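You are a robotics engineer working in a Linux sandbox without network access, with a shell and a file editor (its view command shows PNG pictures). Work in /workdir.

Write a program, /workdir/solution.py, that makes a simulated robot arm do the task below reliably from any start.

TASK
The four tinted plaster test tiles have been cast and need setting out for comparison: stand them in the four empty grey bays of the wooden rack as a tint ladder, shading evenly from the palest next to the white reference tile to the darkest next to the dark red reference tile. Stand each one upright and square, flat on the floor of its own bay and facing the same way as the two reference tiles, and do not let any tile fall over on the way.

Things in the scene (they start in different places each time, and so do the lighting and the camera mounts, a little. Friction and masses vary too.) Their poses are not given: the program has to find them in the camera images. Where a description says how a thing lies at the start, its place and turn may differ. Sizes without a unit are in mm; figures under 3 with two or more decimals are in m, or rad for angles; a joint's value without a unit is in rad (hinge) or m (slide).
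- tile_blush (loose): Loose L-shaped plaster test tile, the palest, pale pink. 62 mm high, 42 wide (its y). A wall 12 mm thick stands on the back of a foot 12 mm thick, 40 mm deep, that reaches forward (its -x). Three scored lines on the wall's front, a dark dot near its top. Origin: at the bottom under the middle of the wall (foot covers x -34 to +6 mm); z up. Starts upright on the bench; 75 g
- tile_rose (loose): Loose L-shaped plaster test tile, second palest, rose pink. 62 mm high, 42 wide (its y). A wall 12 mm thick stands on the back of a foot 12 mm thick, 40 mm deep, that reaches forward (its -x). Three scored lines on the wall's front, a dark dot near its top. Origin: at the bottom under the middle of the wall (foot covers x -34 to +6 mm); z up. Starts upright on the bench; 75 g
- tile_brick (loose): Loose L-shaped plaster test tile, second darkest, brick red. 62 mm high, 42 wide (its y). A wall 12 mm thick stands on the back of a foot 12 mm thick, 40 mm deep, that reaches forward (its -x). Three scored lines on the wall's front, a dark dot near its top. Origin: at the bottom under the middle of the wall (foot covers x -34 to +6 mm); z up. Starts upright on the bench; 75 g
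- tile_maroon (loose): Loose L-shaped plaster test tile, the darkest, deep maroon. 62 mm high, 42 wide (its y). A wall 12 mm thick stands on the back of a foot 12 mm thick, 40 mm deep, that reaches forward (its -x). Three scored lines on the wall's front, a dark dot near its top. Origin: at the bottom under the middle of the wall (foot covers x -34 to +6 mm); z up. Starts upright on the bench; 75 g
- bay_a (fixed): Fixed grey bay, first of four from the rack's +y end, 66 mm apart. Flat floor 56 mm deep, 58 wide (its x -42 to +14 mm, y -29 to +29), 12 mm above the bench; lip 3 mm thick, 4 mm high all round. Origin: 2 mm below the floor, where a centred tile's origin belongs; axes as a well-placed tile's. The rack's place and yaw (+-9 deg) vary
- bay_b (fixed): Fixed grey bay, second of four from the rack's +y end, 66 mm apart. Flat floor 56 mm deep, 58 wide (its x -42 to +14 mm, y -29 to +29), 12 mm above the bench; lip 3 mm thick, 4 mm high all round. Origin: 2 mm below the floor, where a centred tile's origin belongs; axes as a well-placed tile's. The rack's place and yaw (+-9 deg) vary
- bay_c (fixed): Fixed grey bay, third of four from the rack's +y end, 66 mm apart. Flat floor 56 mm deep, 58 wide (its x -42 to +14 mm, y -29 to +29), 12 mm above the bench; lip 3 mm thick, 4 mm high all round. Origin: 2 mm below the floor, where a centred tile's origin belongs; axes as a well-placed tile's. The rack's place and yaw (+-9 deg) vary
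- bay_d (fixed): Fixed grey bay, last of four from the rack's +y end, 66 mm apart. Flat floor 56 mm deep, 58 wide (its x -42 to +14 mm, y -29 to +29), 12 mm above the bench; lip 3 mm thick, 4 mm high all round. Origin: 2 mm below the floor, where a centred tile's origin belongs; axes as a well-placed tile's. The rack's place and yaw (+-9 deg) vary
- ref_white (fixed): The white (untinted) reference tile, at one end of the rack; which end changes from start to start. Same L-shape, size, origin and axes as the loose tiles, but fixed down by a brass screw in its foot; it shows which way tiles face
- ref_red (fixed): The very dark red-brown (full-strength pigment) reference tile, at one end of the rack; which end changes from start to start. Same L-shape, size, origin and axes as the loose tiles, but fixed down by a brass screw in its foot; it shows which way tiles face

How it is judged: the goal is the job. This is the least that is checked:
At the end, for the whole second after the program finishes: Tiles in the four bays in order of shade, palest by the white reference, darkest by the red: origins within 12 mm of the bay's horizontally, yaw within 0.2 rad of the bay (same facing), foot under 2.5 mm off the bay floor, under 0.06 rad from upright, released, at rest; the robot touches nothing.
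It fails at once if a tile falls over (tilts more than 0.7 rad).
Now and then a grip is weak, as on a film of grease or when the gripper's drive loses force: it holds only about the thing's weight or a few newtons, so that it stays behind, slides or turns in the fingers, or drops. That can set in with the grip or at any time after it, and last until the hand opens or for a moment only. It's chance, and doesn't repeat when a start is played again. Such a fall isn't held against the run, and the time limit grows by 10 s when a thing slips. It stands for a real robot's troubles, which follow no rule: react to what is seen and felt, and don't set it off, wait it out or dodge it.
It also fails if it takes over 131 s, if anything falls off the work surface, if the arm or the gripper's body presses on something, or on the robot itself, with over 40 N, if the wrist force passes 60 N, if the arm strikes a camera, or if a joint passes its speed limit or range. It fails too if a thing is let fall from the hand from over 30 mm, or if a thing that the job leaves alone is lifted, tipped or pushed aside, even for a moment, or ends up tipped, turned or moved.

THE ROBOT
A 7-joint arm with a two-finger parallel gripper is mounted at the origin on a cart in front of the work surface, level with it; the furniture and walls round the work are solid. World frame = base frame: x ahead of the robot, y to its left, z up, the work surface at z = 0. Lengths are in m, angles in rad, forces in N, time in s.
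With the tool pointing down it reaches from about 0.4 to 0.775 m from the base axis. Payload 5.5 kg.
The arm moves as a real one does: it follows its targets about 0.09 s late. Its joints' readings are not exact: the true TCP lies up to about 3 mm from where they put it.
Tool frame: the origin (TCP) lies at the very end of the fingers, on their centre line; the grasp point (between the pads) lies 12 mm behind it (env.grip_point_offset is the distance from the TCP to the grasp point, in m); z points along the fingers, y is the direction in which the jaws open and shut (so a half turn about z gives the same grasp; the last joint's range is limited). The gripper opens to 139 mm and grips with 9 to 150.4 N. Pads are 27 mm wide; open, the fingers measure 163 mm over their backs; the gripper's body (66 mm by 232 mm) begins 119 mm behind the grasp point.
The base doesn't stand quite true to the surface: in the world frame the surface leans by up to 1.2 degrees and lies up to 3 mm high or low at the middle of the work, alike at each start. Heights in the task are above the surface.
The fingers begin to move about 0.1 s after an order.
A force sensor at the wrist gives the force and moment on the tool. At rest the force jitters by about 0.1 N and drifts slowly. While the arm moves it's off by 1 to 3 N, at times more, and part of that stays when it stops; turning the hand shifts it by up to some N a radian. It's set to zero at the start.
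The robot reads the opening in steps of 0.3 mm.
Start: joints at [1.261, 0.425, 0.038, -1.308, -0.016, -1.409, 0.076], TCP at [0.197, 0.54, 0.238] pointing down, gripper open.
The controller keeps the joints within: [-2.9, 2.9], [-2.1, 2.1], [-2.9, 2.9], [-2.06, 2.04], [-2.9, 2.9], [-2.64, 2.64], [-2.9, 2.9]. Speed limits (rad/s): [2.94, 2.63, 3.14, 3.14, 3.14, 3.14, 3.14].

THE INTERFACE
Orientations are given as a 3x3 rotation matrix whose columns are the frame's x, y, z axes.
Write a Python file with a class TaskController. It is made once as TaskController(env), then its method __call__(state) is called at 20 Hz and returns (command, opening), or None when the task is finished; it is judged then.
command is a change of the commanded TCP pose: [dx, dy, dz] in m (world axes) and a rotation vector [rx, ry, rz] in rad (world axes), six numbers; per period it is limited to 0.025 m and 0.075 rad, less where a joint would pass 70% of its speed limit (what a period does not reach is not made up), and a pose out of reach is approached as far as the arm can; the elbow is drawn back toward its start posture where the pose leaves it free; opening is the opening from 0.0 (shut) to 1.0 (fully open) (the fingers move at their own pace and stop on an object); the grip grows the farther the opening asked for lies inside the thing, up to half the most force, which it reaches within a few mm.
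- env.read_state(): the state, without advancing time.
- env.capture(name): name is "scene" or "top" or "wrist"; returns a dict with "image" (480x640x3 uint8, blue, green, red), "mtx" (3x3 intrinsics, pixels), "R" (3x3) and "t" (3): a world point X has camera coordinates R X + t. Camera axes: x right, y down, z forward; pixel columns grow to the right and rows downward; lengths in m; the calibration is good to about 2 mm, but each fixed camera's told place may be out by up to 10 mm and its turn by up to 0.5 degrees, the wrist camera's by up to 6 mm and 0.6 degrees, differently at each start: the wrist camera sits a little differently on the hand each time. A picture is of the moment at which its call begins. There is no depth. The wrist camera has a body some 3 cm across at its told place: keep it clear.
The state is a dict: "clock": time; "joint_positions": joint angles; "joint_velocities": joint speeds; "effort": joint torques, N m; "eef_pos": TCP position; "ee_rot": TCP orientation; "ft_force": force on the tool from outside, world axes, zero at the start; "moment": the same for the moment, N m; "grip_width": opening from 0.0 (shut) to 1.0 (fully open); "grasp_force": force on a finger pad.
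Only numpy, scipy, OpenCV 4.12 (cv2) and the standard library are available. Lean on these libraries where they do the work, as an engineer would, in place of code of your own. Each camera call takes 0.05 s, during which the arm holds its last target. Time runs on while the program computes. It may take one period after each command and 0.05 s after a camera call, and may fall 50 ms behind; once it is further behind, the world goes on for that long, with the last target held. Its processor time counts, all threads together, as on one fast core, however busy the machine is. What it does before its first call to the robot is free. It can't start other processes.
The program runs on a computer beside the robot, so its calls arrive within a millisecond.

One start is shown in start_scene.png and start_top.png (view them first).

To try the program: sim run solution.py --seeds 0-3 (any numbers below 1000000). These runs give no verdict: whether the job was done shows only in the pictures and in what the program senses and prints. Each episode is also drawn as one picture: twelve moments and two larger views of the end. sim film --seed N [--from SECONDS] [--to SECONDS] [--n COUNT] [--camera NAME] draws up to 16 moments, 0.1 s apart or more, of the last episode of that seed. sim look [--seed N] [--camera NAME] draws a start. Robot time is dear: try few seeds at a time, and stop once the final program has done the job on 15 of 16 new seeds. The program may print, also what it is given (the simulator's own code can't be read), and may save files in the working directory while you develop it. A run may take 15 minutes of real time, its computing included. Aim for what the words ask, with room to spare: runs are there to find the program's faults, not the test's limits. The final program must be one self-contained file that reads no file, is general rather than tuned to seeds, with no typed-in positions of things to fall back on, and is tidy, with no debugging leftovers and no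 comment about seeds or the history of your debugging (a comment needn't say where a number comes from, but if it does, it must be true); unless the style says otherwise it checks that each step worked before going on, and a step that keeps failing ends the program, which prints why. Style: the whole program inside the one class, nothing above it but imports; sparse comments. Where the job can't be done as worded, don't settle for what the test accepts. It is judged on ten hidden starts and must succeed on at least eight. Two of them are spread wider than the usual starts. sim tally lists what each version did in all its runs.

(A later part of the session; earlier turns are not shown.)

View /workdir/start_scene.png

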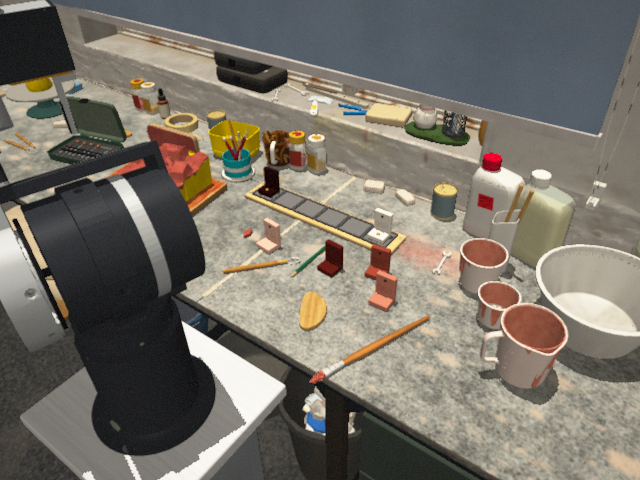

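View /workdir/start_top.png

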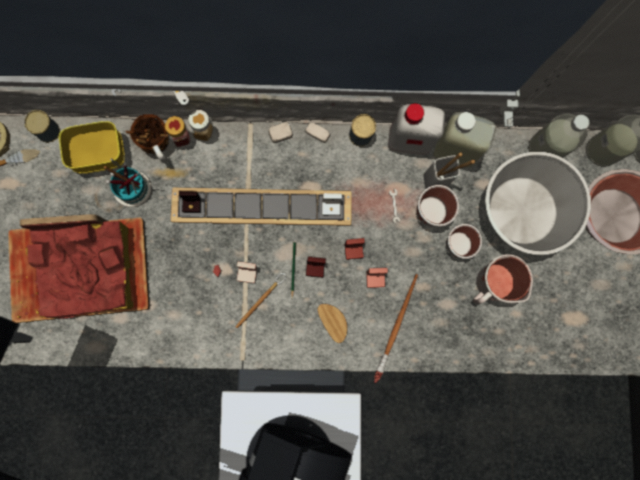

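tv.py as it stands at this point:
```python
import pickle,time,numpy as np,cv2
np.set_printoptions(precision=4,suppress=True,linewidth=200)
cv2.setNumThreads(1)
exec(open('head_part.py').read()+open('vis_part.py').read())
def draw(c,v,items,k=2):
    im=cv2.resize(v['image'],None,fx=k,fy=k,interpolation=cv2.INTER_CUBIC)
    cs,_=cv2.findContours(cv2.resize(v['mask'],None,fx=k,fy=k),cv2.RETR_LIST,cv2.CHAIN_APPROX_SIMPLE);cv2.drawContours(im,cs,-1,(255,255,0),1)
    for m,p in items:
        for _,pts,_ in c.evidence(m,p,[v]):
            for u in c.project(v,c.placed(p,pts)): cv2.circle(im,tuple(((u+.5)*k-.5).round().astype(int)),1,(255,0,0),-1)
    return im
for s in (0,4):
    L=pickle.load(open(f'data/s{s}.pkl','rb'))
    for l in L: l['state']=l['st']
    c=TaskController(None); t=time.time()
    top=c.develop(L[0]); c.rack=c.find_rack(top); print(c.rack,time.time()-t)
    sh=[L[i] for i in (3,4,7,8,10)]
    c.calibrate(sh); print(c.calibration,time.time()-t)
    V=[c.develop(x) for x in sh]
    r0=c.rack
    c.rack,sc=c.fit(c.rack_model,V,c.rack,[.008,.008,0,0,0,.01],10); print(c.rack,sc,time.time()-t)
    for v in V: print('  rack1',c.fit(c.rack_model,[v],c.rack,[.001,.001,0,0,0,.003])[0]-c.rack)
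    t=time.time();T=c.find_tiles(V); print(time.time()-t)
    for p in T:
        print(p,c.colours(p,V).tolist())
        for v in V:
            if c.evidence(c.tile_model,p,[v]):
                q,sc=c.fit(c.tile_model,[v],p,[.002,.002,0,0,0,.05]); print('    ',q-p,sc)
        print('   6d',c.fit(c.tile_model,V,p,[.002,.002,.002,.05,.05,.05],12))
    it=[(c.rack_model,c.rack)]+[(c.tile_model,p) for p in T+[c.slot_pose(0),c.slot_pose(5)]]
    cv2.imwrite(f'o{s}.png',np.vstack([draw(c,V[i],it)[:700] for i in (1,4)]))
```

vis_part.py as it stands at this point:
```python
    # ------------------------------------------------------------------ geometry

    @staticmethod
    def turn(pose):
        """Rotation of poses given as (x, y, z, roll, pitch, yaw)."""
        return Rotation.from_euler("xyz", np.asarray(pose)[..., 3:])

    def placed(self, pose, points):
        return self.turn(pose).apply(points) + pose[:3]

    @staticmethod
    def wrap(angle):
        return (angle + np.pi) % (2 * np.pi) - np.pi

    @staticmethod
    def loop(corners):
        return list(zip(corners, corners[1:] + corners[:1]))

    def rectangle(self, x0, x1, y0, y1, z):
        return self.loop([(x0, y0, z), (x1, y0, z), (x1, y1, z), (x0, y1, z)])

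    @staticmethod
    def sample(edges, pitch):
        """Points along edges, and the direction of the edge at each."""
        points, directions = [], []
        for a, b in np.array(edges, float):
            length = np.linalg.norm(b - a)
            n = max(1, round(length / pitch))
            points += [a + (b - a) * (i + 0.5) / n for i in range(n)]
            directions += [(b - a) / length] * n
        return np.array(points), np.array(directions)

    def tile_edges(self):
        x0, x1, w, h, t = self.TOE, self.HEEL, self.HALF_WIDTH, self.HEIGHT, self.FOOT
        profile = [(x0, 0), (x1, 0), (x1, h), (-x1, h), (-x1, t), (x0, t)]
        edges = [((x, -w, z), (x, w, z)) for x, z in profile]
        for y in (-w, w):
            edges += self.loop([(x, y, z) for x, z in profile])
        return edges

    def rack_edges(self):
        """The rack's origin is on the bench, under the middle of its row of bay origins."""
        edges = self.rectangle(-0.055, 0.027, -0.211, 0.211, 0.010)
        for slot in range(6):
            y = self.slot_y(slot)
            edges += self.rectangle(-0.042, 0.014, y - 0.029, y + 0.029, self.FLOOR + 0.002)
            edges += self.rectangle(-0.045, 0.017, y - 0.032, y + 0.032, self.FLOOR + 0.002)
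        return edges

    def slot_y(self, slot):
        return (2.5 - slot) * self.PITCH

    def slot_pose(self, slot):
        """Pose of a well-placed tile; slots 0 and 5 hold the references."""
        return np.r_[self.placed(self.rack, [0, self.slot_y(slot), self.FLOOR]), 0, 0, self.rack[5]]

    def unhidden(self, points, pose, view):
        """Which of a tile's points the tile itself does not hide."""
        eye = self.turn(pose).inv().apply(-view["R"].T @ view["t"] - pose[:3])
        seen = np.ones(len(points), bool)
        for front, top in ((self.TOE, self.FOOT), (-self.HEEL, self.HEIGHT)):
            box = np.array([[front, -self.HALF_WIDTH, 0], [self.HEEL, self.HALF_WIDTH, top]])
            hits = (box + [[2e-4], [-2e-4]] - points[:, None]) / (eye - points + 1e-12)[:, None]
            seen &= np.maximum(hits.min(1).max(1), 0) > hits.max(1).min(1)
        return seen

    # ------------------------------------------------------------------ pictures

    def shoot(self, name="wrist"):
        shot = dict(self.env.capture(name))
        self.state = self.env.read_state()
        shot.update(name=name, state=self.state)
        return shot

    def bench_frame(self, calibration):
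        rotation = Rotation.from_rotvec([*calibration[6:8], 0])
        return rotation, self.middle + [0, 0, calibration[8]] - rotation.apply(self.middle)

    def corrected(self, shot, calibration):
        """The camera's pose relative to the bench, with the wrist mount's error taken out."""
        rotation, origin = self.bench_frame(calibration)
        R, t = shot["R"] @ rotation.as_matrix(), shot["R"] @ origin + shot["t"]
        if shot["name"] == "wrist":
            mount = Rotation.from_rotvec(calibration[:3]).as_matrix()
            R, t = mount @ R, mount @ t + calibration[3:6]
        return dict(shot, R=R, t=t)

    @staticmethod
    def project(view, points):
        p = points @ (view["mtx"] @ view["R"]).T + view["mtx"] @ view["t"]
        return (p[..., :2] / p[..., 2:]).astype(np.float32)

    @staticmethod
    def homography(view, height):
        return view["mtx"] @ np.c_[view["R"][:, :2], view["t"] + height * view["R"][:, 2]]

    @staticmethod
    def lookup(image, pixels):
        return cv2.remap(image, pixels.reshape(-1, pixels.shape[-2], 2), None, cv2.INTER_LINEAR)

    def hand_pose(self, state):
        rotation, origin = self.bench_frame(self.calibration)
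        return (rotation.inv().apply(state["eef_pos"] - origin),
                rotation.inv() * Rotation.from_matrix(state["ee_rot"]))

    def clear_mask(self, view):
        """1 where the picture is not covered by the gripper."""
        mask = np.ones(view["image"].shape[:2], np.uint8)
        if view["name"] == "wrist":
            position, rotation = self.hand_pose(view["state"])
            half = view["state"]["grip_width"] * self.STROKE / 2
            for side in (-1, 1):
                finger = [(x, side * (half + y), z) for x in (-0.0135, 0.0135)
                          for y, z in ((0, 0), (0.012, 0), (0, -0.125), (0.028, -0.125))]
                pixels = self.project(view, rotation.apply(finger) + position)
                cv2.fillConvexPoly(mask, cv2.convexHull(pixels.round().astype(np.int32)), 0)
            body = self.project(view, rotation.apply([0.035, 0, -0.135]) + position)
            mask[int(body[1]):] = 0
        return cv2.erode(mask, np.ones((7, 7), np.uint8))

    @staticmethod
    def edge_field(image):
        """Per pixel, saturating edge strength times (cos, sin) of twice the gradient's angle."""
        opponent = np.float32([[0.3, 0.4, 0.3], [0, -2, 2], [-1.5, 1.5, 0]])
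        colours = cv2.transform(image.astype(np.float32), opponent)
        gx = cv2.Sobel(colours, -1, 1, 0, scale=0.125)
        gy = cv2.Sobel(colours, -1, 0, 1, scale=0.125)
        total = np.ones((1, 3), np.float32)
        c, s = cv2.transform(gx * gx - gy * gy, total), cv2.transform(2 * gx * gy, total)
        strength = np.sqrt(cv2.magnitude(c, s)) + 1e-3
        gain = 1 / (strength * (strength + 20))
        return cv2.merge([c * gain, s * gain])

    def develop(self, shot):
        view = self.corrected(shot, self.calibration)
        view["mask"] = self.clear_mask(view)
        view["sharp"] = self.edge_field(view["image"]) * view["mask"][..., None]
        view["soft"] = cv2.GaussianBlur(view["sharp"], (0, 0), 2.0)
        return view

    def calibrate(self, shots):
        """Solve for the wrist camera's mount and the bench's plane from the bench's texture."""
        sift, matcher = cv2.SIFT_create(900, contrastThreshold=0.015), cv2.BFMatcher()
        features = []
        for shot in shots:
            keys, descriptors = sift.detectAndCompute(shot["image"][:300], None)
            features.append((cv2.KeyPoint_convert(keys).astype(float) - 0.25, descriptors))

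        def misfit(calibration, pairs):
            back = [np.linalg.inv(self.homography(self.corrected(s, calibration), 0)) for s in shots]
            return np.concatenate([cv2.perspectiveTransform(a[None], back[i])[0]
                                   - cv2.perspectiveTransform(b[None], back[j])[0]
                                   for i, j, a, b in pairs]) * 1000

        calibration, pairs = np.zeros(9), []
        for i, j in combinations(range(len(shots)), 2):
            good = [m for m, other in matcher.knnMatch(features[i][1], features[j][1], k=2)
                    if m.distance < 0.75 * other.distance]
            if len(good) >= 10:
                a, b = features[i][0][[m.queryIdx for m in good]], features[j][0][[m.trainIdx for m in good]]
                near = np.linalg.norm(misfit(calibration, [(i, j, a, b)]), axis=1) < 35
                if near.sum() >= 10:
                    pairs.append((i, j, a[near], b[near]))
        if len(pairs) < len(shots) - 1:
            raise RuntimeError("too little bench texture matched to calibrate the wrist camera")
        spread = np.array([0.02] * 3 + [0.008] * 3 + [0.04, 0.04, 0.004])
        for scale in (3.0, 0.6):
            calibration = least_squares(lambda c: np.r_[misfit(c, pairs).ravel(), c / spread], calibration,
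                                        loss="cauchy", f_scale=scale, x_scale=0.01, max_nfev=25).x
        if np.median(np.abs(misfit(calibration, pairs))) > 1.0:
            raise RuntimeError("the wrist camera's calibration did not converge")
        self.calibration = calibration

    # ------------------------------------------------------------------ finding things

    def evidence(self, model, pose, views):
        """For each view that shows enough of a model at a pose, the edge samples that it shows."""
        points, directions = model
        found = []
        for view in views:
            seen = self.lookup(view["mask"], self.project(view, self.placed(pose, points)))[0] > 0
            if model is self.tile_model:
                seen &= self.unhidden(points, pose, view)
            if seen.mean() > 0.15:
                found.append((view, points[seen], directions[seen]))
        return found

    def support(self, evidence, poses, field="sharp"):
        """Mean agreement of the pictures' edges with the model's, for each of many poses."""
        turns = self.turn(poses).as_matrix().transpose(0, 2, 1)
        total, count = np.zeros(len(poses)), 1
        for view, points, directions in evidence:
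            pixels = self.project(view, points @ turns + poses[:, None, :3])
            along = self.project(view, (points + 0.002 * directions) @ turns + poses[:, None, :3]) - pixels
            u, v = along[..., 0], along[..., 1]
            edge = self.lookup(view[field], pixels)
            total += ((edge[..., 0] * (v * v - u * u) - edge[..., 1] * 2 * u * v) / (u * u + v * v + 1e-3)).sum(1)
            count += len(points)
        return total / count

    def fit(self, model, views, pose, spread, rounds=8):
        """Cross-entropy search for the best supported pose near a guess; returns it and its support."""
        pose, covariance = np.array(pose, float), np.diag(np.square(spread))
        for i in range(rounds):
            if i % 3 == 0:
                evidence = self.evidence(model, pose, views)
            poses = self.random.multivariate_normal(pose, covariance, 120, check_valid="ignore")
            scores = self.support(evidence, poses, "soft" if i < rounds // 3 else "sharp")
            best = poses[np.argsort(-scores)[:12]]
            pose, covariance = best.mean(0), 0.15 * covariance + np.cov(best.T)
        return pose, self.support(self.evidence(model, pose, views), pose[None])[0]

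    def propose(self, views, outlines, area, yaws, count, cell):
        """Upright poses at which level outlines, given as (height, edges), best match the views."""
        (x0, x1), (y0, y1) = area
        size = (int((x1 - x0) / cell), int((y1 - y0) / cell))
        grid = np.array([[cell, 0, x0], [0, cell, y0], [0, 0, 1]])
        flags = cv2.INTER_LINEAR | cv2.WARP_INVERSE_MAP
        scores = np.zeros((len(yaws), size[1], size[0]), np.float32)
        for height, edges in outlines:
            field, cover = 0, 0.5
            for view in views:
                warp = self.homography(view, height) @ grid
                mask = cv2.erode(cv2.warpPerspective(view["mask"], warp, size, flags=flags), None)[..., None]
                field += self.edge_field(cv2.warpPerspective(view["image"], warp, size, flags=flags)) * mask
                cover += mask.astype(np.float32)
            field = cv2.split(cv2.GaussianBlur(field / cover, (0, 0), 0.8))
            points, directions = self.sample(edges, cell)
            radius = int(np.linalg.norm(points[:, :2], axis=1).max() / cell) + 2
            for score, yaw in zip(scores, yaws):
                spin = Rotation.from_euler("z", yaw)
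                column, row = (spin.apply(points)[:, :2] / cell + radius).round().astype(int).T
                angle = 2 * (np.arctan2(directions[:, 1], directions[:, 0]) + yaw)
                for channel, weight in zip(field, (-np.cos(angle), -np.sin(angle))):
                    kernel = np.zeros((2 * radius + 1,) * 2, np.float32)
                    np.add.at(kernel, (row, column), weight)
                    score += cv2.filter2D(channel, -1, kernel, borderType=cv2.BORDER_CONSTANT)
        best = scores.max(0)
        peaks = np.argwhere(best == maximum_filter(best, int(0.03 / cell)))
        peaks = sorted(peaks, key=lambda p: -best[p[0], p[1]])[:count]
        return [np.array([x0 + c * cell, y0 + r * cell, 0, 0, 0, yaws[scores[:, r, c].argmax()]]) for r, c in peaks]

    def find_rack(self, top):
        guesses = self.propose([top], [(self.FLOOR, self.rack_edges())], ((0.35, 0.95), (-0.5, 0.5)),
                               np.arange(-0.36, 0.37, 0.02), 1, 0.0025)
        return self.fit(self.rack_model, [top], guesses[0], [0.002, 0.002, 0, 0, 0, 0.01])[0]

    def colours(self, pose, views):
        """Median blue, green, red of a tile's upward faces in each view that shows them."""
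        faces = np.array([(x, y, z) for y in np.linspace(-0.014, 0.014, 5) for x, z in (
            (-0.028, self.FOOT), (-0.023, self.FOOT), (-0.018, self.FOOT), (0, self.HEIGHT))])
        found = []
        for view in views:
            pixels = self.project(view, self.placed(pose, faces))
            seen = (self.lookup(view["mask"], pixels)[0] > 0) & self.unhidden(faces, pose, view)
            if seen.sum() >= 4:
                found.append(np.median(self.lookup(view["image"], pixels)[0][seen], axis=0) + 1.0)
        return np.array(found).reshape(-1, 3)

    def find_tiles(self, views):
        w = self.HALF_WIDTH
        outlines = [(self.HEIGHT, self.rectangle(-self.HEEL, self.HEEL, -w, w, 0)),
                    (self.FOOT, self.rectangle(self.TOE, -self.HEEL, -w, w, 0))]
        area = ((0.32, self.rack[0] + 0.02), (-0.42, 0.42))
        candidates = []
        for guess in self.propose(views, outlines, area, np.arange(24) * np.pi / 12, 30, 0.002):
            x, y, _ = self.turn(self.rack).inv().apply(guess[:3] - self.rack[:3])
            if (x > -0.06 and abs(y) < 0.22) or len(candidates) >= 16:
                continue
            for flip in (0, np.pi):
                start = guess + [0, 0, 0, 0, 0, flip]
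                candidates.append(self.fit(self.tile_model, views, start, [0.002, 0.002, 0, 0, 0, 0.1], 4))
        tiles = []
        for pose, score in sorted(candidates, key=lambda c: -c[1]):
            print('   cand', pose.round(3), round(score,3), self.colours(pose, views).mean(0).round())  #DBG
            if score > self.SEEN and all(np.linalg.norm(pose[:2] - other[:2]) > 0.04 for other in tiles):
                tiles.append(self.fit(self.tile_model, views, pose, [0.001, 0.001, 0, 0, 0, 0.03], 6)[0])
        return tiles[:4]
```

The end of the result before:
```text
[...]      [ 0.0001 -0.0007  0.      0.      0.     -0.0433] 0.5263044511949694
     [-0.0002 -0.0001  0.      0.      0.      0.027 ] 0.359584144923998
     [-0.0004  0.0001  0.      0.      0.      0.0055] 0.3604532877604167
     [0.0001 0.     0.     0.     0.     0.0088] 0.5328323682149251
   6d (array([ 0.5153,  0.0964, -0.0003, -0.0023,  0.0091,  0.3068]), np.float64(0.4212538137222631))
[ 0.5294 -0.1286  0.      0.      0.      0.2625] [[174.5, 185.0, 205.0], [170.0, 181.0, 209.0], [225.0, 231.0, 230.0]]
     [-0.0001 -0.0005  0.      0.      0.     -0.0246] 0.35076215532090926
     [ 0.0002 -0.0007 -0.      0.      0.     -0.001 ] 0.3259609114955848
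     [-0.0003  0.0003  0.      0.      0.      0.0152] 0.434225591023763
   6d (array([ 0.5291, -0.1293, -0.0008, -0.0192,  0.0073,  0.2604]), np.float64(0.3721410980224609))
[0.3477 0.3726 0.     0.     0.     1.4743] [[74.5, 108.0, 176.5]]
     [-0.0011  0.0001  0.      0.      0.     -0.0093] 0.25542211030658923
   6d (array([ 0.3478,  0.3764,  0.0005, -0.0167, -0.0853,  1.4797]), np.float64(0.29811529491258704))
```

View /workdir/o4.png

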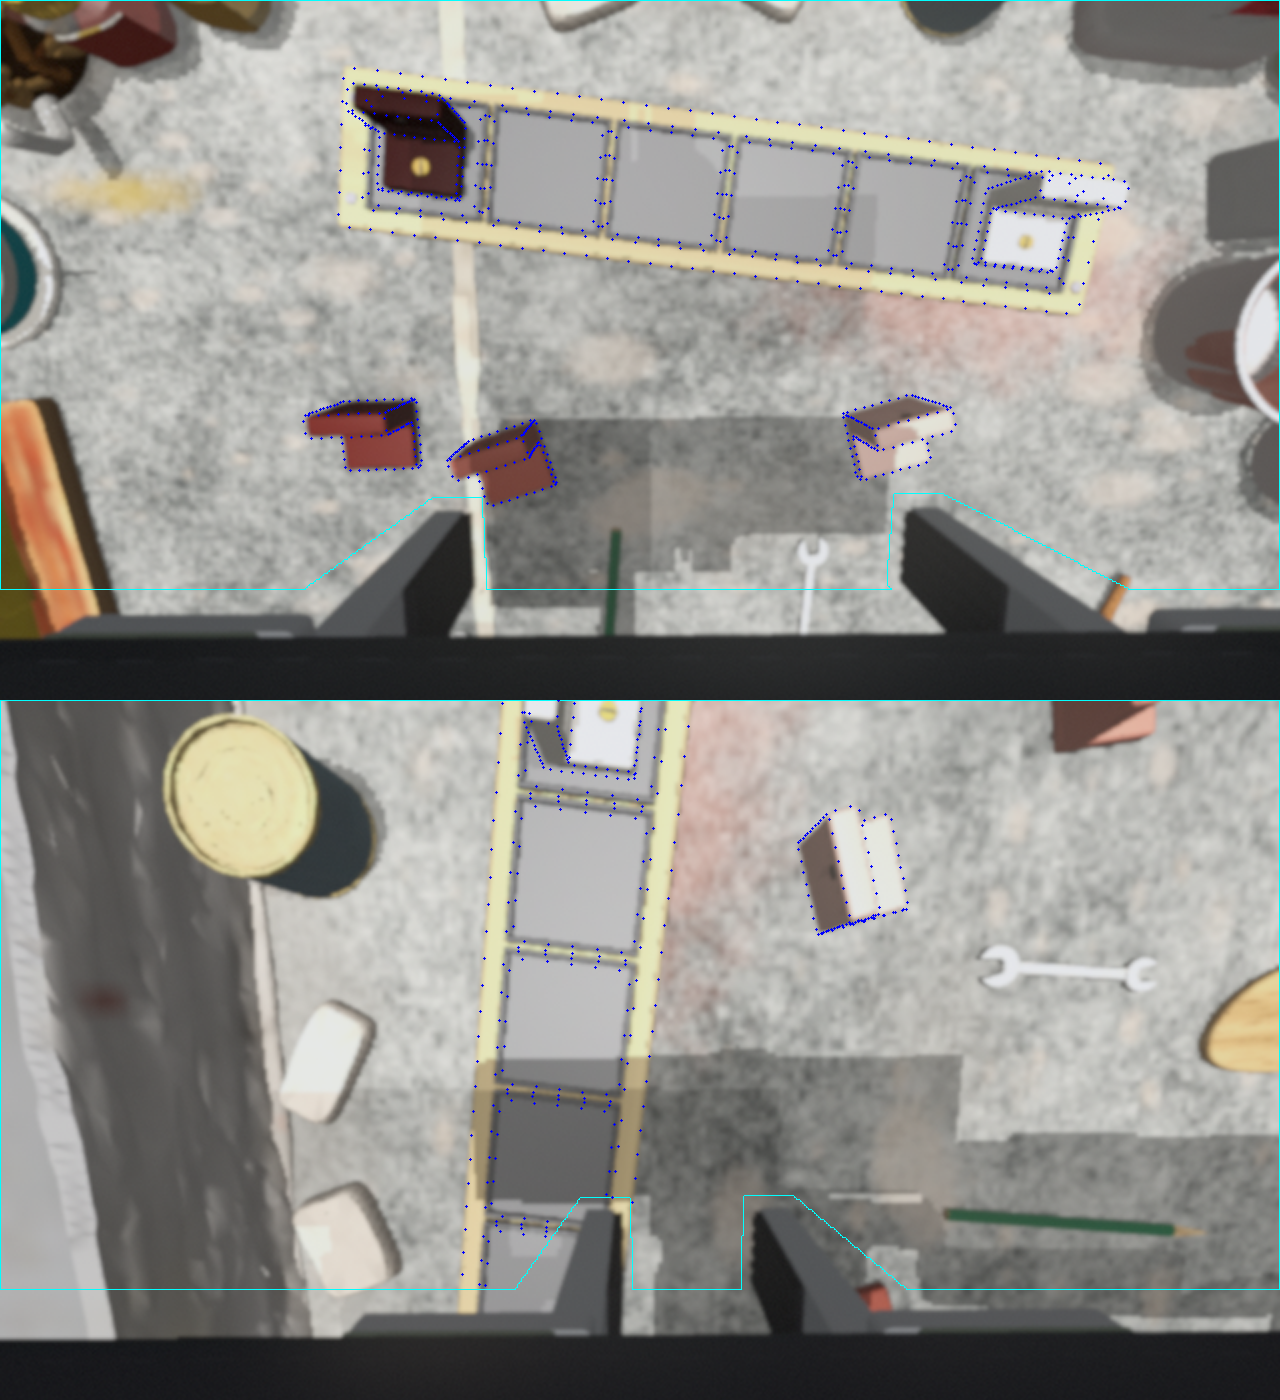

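```bash
cd /workdir; cat > head_part.py <<'E'
from itertools import combinations

import cv2
import numpy as np
from scipy.ndimage import maximum_filter
from scipy.optimize import least_squares
from scipy.spatial.transform import Rotation


class TaskController:
    """Stands four tinted tiles in a rack in order of shade.

    Poses are (x, y, z, roll, pitch, yaw) relative to the bench; a hand pose with zero roll and
    pitch points down. Steps are generators that yield one command per period.
    """

    TOE, HEEL, HALF_WIDTH, HEIGHT, FOOT = -0.034, 0.006, 0.021, 0.062, 0.012
    PITCH, FLOOR = 0.066, 0.012
    STROKE = 0.139
    OPEN, SHUT = 0.036, 0.005
    GRIP_HEIGHT = 0.024  # fingertips above the tile's underside
    CARRY_LOW, CARRY_HIGH = 0.024, 0.088  # tile's underside above the bench
    HOVER = 0.115
    SEEN = 0.2  # least edge support that counts as seeing a thing
    ATTEMPTS = 5
    DOWN = Rotation.from_euler("x", np.pi)

    def __init__(self, env):
        cv2.setNumThreads(1)
        self.env = env
        self.random = np.random.default_rng(0)
        self.middle = np.array([0.6, 0, 0])
        self.calibration = np.zeros(9)  # wrist mount turn (3) and shift (3), bench lean (2) and height
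        self.tile_model = self.sample(self.tile_edges(), 0.005)
        self.rack_model = self.sample(self.rack_edges(), 0.012)
        self.gap = self.STROKE
        self.steps = self.run()

    def __call__(self, state):
        self.state = state
        try:
            return next(self.steps, None)
        except RuntimeError as failure:
            print(f"Stopped: {failure}")
            return None

E
cat > act_part.py <<'E'

    def rank_by_shade(self, tiles, views, top, rack_in_top):
        """Palest first. The top picture is free of the arm's shadow, and hue hardly depends on shadow."""
        def paleness(pose):
            local = self.turn(self.rack).inv().apply(pose[:3] - self.rack[:3])
            guess = np.r_[self.placed(rack_in_top, local), pose[3:]]
            from_top = self.colours(self.fit(self.tile_model, [top], guess, self.NUDGE)[0], [top])
            close = self.colours(pose, views)
            print('   colour', pose.round(3), from_top.tolist(), close[:, 1].max(), np.median(close[:, 1] / close[:, 2]).round(2))  #DBG
            return np.log(from_top[0, 1] * close[:, 1].max()) + 2 * np.log(np.median(close[:, 1] / close[:, 2]))

        return sorted(tiles, key=paleness, reverse=True)

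    # ------------------------------------------------------------------ moving

    def command(self, pose):
        """One period's order, taking the commanded pose to the given one."""
        rotation, origin = self.bench_frame(self.calibration)
        position, attitude = rotation.apply(pose[:3]) + origin, rotation * self.turn(pose) * self.DOWN
        change = np.r_[position - self.sent[0], (attitude * self.sent[1].inv()).as_rotvec()]
        self.sent, self.target = (position, attitude), np.array(pose, float)
        return change, self.gap / self.STROKE

    def as_pose(self, position, rotation):
        """A hand pose, its yaw within half a turn of the arm's direction as the last joint requires."""
        pose = np.r_[position, (rotation * self.DOWN).as_euler("xyz")]
        bearing = np.arctan2(position[1], position[0])
        pose[5] = bearing + self.wrap(pose[5] - bearing)
        return pose

    def actual(self):
        return self.as_pose(*self.hand_pose(self.state))

    def wait(self, periods):
        for _ in range(periods):
            yield self.command(self.target)

    def glide(self, goal, speed=0.25, spin=0.9, trouble=None):
        """Move smoothly in a straight line; returns False if `trouble` cut the move short."""
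        start = self.target
        change = np.asarray(goal) - start
        n = int(20 * max(np.linalg.norm(change[:3]) / speed, np.linalg.norm(change[3:]) / spin)) + 5
        for u in np.arange(1, n + 1) / n:
            yield self.command(start + change * u * u * (3 - 2 * u))
            if trouble and trouble():
                return False
        return True

    def settle(self, goal):
        """Trim away what the arm leaves of a move."""
        for _ in range(4):
            yield from self.wait(4)
            error = goal - self.actual()
            if np.abs(error[:3]).max() < 0.0007 and np.abs(error[3:]).max() < 0.005:
                return
            yield self.command(self.target + np.clip(error, -0.01, 0.01))
        if np.abs(error[:3]).max() > 0.004:
            raise RuntimeError(f"the arm cannot reach {goal[:3].round(3)}")

    def look_from(self, pose):
        yield from self.glide(pose)
        yield from self.wait(7)
        return self.shoot()

    def set_gap(self, gap, periods=8):
        for self.gap in np.linspace(self.state["grip_width"] * self.STROKE, gap, periods):
            yield self.command(self.target)
        yield from self.wait(6)

    def force_guard(self, limit):
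        rest = np.array(self.state["ft_force"])
        return lambda: np.linalg.norm(self.state["ft_force"] - rest) > limit

    def rise(self):
        yield from self.glide(np.r_[self.target[:2], max(self.target[2], self.HOVER), self.target[3:]], 0.15)

    def lower(self, floor):
        """Lower the hand until something carries it or it is at the given height; True on contact."""
        rest = self.state["ft_force"][2]
        while self.target[2] > floor and self.state["ft_force"][2] - rest < 2.5:
            step = 0.0003 if self.target[2] < floor + 0.025 else 0.001
            yield self.command(self.target - [0, 0, step, 0, 0, 0])
        return self.state["ft_force"][2] - rest >= 2.5

    # ------------------------------------------------------------------ planning

    def hand_for(self, tile, side):
        """The hand pose that has a tile's wall between the jaws, the camera on the given side."""
        rotation = self.turn(tile) * Rotation.from_euler("z", side * np.pi / 2) * self.DOWN
        return self.as_pose(self.placed(tile, [0, 0, self.GRIP_HEIGHT]), rotation)

    def camera_side(self, tile):
        twist = self.wrap(tile[5]) + np.pi / 2 - np.arctan2(tile[1], tile[0])
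        return 1 if twist < 2.55 else -1

    def neighbours(self, index):
        return [pose for i, pose in enumerate(self.tiles) if i != index] + [self.slot_pose(0), self.slot_pose(5)]

    def clearance(self, routes, obstacles):
        """Least distance from the carried tile and the fingers to standing tiles, for routes of (x, y, yaw)."""
        u = np.linspace(0, 1, 13)[:, None]
        path = (routes[:, :-1, None] * (1 - u) + routes[:, 1:, None] * u).reshape(len(routes), -1, 3)
        w = self.HALF_WIDTH
        outline = np.array([complex(x, y) for x in (self.TOE, -0.014, self.HEEL) for y in (-w, 0, w)]
                           + [0.026 - 0.014j, 0.026 + 0.014j])
        points = path[..., :1] + 1j * path[..., 1:2] + outline * np.exp(1j * path[..., 2:])
        least = np.full(len(routes), np.inf)
        for pose in obstacles:
            local = (points - complex(*pose[:2])) * np.exp(-1j * pose[5]) - (self.TOE + self.HEEL) / 2
            distance = np.maximum(np.abs(local.real) - (self.HEEL - self.TOE) / 2, np.abs(local.imag) - w)
            least = np.minimum(least, distance.min((1, 2)))
        return least

    def route(self, index):
        """Cost and waypoints of a tile's way to its bay: low between the others, else over them."""
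        tile, bay = self.tiles[index], self.slot_pose(self.slots[index])
        start, end = np.r_[tile[:2], bay[5] + self.wrap(tile[5] - bay[5])], bay[[0, 1, 5]]
        entry = np.r_[self.placed(bay, [-0.05, 0, 0])[:2], bay[5]]
        low, high = np.minimum(start, end) - 0.05, np.maximum(start, end) + 0.05
        vias = [(x, y, yaw) for x in np.linspace(low[0], high[0] - 0.05, 10)
                for y in np.linspace(low[1], high[1], 13) for yaw in (start[2], end[2])]
        options = [np.array([[start, end]]), np.array([[start, entry, end]]),
                   np.array([[start, via, entry, end] for via in vias])]
        best = (5.0, self.CARRY_HIGH, options[0][0])
        for routes in options:
            room = self.clearance(routes, self.neighbours(index))
            length = np.linalg.norm(np.diff(routes[..., :2], axis=1), axis=2).sum(1)
            cost = length + 0.05 * routes.shape[1] + 40 * np.maximum(0, 0.014 - room) + 10 * (room < 0.005)
            if cost.min() < best[0]:
                best = (cost.min(), self.CARRY_LOW, routes[cost.argmin()])
        cost, height, waypoints = best
        return cost, [np.array([x, y, height, 0, 0, yaw]) for x, y, yaw in waypoints]

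    # ------------------------------------------------------------------ the job

    def survey(self):
        top = self.develop(self.shoot("top"))
        self.rack = rack_in_top = self.find_rack(top)
        x, y = self.rack[:2]
        self.gap = 0.0
        shots = []
        for place, yaw in (((0.44, 0.14, 0.26), 0), ((0.44, -0.12, 0.26), 0), ((x - 0.1, y, 0.18), 0),
                           ((0.52, -0.2, 0.24), np.pi / 2), ((0.56, -0.02, 0.2), np.pi / 2),
                           ((0.52, 0.16, 0.22), np.pi / 2)):
            shots.append((yield from self.look_from([*place, 0, 0, yaw])))
        self.calibrate(shots)
        self.views = views = [self.develop(shot) for shot in shots]
        self.rack = self.fit(self.rack_model, views, self.rack, [0.009, 0.009, 0, 0, 0, 0.012], 12)[0]
        self.rack, support = self.fit(self.rack_model, views, self.rack, [0.002, 0.002, 0, 0, 0, 0.004], 6)
        ends = [self.fit(self.tile_model, views, self.slot_pose(slot), self.NUDGE) for slot in (0, 5)]
        print('   rack', self.rack, rack_in_top, support, [(e[0] - self.slot_pose(s), e[1]) for e, s in zip(ends, (0, 5))], self.calibration)  #DBG
        if min(support, ends[0][1], ends[1][1]) < self.SEEN:
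            raise RuntimeError("the rack with its two reference tiles was not found")
        first, last = (self.colours(pose, views)[:, 1].mean() for pose, _ in ends)
        self.slots = [1, 2, 3, 4] if first > last else [4, 3, 2, 1]
        tiles = self.find_tiles(views)
        if len(tiles) < 4:
            raise RuntimeError(f"only {len(tiles)} of the four tiles were found")
        self.tiles = self.rank_by_shade(tiles, views, top, rack_in_top)

    def view_tile(self, tile, offset=(0, 0)):
        pose = self.hand_for(np.r_[tile[:2], 0, 0, 0, tile[5]], self.camera_side(tile))
        pose[:3] = self.placed(pose, [offset[0] - 0.025, offset[1], 0])
        pose[2] = self.HOVER
        return self.develop((yield from self.look_from(pose)))

    def relocate(self, index):
        """Find a tile that may have been left anywhere near where it was last known to be."""
        guess, views = self.tiles[index], []
        for offset in ((0, -0.05), (-0.07, 0), (0, 0.05)):
            views.append((yield from self.view_tile(guess, offset)))
        area = [(c - 0.09, c + 0.09) for c in guess[:2]]
        starts = [guess]
        for z in (0, self.FLOOR):
            starts += [pose + [0, 0, z, 0, 0, 0] for pose in self.propose_tiles(views, area, z, 3)]
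        spread = [0.004, 0.004, 0.004, 0.08, 0.08, 0.08]
        fits = [self.fit(self.tile_model, views, start, spread, 12) for start in starts]
        fits = [f for f in fits if all(np.linalg.norm(f[0][:2] - n[:2]) > 0.02 for n in self.neighbours(index))]
        pose, support = max(fits, key=lambda f: f[1], default=(guess, 0))
        print('   relocate', guess, pose, support)  #DBG
        if support < self.SEEN:
            raise RuntimeError("a tile is no longer standing where it was let go")
        self.tiles[index] = pose

    def grasp(self, index):
        view = yield from self.view_tile(self.tiles[index])
        pose, support = self.fit(self.tile_model, [view], self.tiles[index], self.NUDGE)
        print('   pre', pose - self.tiles[index], support)  #DBG
        if support < self.SEEN or np.linalg.norm(pose[:2] - self.tiles[index][:2]) > 0.004:
            return False
        self.tiles[index] = tile = (pose + self.tiles[index]) / 2
        self.side = self.camera_side(tile)
        goal = self.hand_for(tile, self.side)
        above = np.r_[self.placed(tile, [0, 0, self.HEIGHT + 0.015]), goal[3:]]
        yield from self.glide(above, 0.15)
        yield from self.settle(above)
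        if not (yield from self.glide(self.target + goal - above, 0.06, trouble=self.force_guard(7))):
            return False
        yield from self.settle(goal)
        yield from self.set_gap(self.SHUT, 12)
        return self.gripping()

    def gripping(self):
        return abs(self.state["grip_width"] * self.STROKE - 2 * self.HEEL) < 0.003 and self.state["grasp_force"] > 8

    def slipping(self):
        self.count += 1
        if self.count % 4 == 0:
            self.shoot()
        return not self.gripping()

    def carry(self, index, waypoints):
        self.count = 0
        lifted = self.target + [0, 0, max(waypoints[0][2] - self.tiles[index][2], 0), 0, 0, 0]
        bumped = self.force_guard(15)
        for goal in [lifted] + [self.hand_for(pose, self.side) for pose in waypoints[1:]]:
            if not (yield from self.glide(goal, 0.1, 0.7, lambda: self.slipping() or bumped())):
                return False
        yield from self.settle(goal)
        return not self.slipping()

    def seated(self, index):
        bay = self.slot_pose(self.slots[index])
        view = yield from self.view_tile(bay)
        pose, support = self.fit(self.tile_model, [view], bay, [0.003, 0.003, 0, 0, 0, 0.05], 10)
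        print('   seated', pose - bay, support)  #DBG
        self.tiles[index] = pose
        return support > self.SEEN and np.abs(pose - bay)[:2].max() < 0.004 and abs(pose[5] - bay[5]) < 0.08

    def transfer(self, index):
        self.gap = self.OPEN
        if not (yield from self.grasp(index)):
            yield from self.set_gap(self.OPEN)
            yield from self.rise()
            return False
        waypoints = self.route(index)[1]
        print('   route', [w[[0, 1, 2, 5]].round(3).tolist() for w in waypoints])  #DBG
        arrived = yield from self.carry(index, waypoints)
        touched = yield from self.lower(self.FLOOR + self.GRIP_HEIGHT - 0.004 if arrived else self.GRIP_HEIGHT)
        hand = self.actual()
        print('   lowered', arrived, touched, hand, self.state['clock'])  #DBG
        self.tiles[index] = np.r_[hand[:2], max(hand[2] - self.GRIP_HEIGHT, 0), 0, 0, hand[5] - self.side * np.pi / 2]
        yield from self.set_gap(self.OPEN)
        yield from self.rise()
        return arrived and (yield from self.seated(index))

    def run(self):
        self.sent = np.array(self.state["eef_pos"]), Rotation.from_matrix(self.state["ee_rot"])
        self.target = self.actual()
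        yield from self.survey()
        waiting, failures = [0, 1, 2, 3], [0] * 4
        while waiting:
            index = min(waiting, key=lambda i: self.route(i)[0])
            if (yield from self.transfer(index)):
                waiting.remove(index)
                continue
            failures[index] += 1
            if failures[index] >= self.ATTEMPTS:
                raise RuntimeError(f"tile {index + 1} (from the palest) could not be stood in its bay")
            yield from self.relocate(index)
        print("All four tiles stand in their bays.")
E
python3 - <<'E'
s=open('vis_part.py').read()
a=s.index("    def find_tiles"); b=s.index("            x, y, _ = self.turn")
s=s[:a]+'''    def propose_tiles(self, views, area, base, count):
        w = self.HALF_WIDTH
        outlines = [(base + self.HEIGHT, self.rectangle(-self.HEEL, self.HEEL, -w, w, 0)),
                    (base + self.FOOT, self.rectangle(self.TOE, -self.HEEL, -w, w, 0))]
        return self.propose(views, outlines, area, np.arange(24) * np.pi / 12, count, 0.002)

    def find_tiles(self, views):
        candidates = []
        for guess in self.propose_tiles(views, ((0.35, self.rack[0] + 0.02), (-0.36, 0.36)), 0, 30):
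'''+s[b:]
s=s.replace("np.arange(-0.36, 0.37, 0.02), 1, 0.0025)","np.arange(-0.36, 0.37, 0.03), 1, 0.003)").replace("((0.35, 0.95), (-0.5, 0.5))","((0.45, 0.87), (-0.42, 0.42))")
s=s.replace("print('   cand',","if score > .17: print('   cand',")
open('vis_part.py','w').write(s)
h=open('head_part.py').read().replace("    ATTEMPTS","    NUDGE = (0.002, 0.002, 0, 0, 0, 0.04)  # search spread about a pose that is nearly right\n    ATTEMPTS")
open('main.py','w').write(h+s+open('act_part.py').read())
E
cat > logwrap.py <<'E'

import pickle
np.set_printoptions(precision=4,suppress=True,linewidth=220)
Base=TaskController
class TaskController(Base):
    def __init__(s,env):
        super().__init__(env); s.shots=[]; s.trace=[]
    def phase(s):
        g=s.steps; n=[]
        while g is not None and hasattr(g,'gi_code'): n.append(g.gi_code.co_name); g=g.gi_yieldfrom
        return '/'.join(n[1:])
    def shoot(s,name='wrist'):
        r=super().shoot(name); s.shots.append(dict(r,side=getattr(s,'side',0),phase=getattr(s,'ph',''))); return r
    def __call__(s,st):
        try: r=super().__call__(st)
        except Exception:
            s.dump(); raise
        s.ph=s.phase(); s.trace.append((st,s.target,s.gap,s.ph))
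        if r is None: s.dump()
        return r
    def dump(s):
        name='data/run_%d.pkl'%int(abs(s.shots[0]['t'][0])*1e7); print(name)
        pickle.dump(dict(shots=s.shots,trace=s.trace,cal=s.calibration,rack=s.rack),open(name,'wb'))
E
cat > build.sh <<'E'
cat main.py logwrap.py > dev.py; grep -v '#DBG' main.py > solution.py
E
sh build.sh; sim run dev.py --seeds 4
```

```text
seed 4: stopped at 19.97 s: the arm or the gripper's body pressed on something with over 40 N (gripper body/arm wrist3 on roller_blind_c0) (19.97 s, 1.82 s of it while the program computed)
  peaks (forces smoothed over 0.04 s; joint_speed as a share of its limit): {'wrist_N': 39.45, 'joint_speed': 0.44}
  printed:
       rack [ 0.6669 -0.0333 -0.      0.      0.     -0.123 ] [ 0.6565 -0.0351  0.      0.      0.     -0.14  ] 0.4356434473734416 [(array([ 0.0004, -0.0024, -0.    ,  0.    ,  0.    , -0.0155]), np.float64(0.39654083251953126)), (array([ 0.0004, -0.0009, -0.    ,  0.    ,  0.    ,  0.0113]), np.float64(0.3533399997476759))] [-0.0045 -0.0012 -0.0091  0.0007 -0.0046  0.0071  0.0077  0.0101  0.0002]
       cand [0.534 0.17  0.    0.    0.    0.025] 0.456 [ 57.  62. 125.]
       cand [0.516 0.096 0.    0.    0.    0.293] 0.442 [101. 116. 191.]
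       cand [ 0.424 -0.205  0.     0.     0.     0.105] 0.388 [132. 147. 197.]
       cand [ 0.529 -0.128  0.     0.     0.     0.276] 0.342 [177. 188. 204.]
       cand [0.495 0.168 0.    0.    0.    3.192] 0.246 [ 61.  66. 127.]
       cand [0.534 0.169 0.    0.    0.    3.166] 0.242 [151. 155. 155.]
       cand [0.516 0.095 0.    0.    0.    3.447] 0.237 [158. 162. 180.]
       cand [ 0.425 -0.204  0.     0.     0.     3.238] 0.216 [138. 146. 159.]
       cand [0.477 0.085 0.    0.    0.    3.396] 0.212 [106. 120. 187.]
       cand [ 0.53  -0.128  0.     0.     0.     3.426] 0.206 [151. 156. 164.]
       colour [0.534 0.169 0.    0.    0.    0.024] [[33.0, 37.0, 86.5]] 83.0 0.54
       colour [0.516 0.095 0.    0.    0.    0.29 ] [[68.5, 81.5, 159.0]] 118.5 0.6
       colour [ 0.424 -0.205  0.     0.     0.     0.107] [[125.0, 145.5, 184.0]] 175.0 0.74
       colour [ 0.529 -0.128  0.     0.     0.     0.278] [[185.0, 193.0, 189.0]] 222.0 0.91
       pre [-0.0003 -0.0007  0.      0.      0.      0.0083] 0.39494500108944475
       route [[0.529, -0.129, 0.024, 0.282], [0.655, -0.132, 0.024, -0.123]]
seed 4 drawn, picture: /workdir/pics/film_4_4.png
1 run
```

View /workdir/pics/film_4_4.png

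```bash
cd /workdir; sim film --seed 4 --from 18.5 --to 20 --n 4; ls data
```

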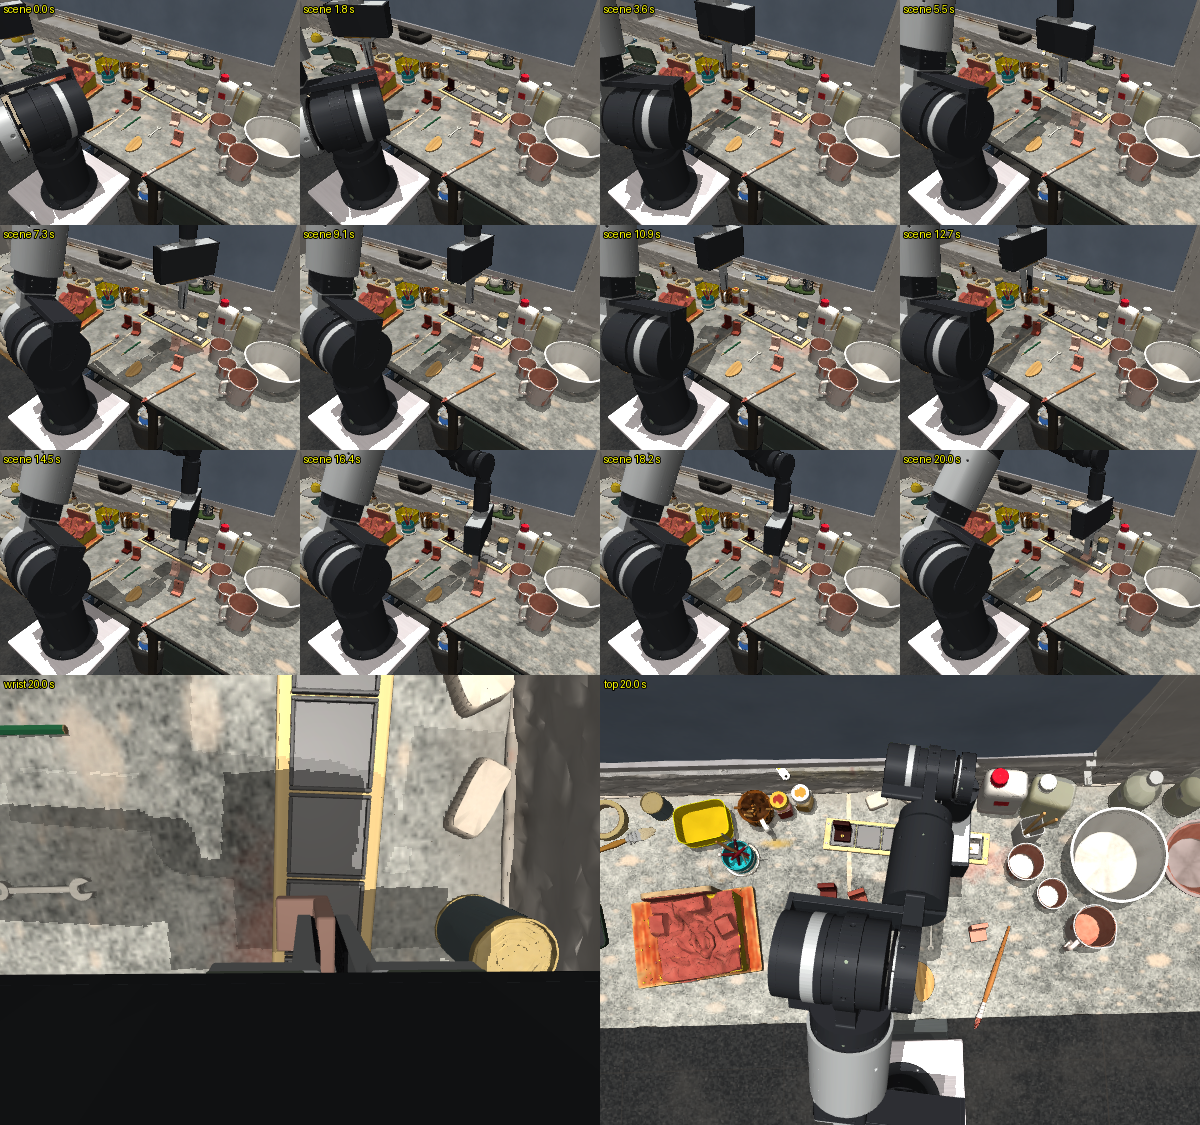

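```text
picture: /workdir/pics/part_0_4.png
cal0.pkl
cal4.pkl
p0.pkl
s0.pkl
s4.pkl
```

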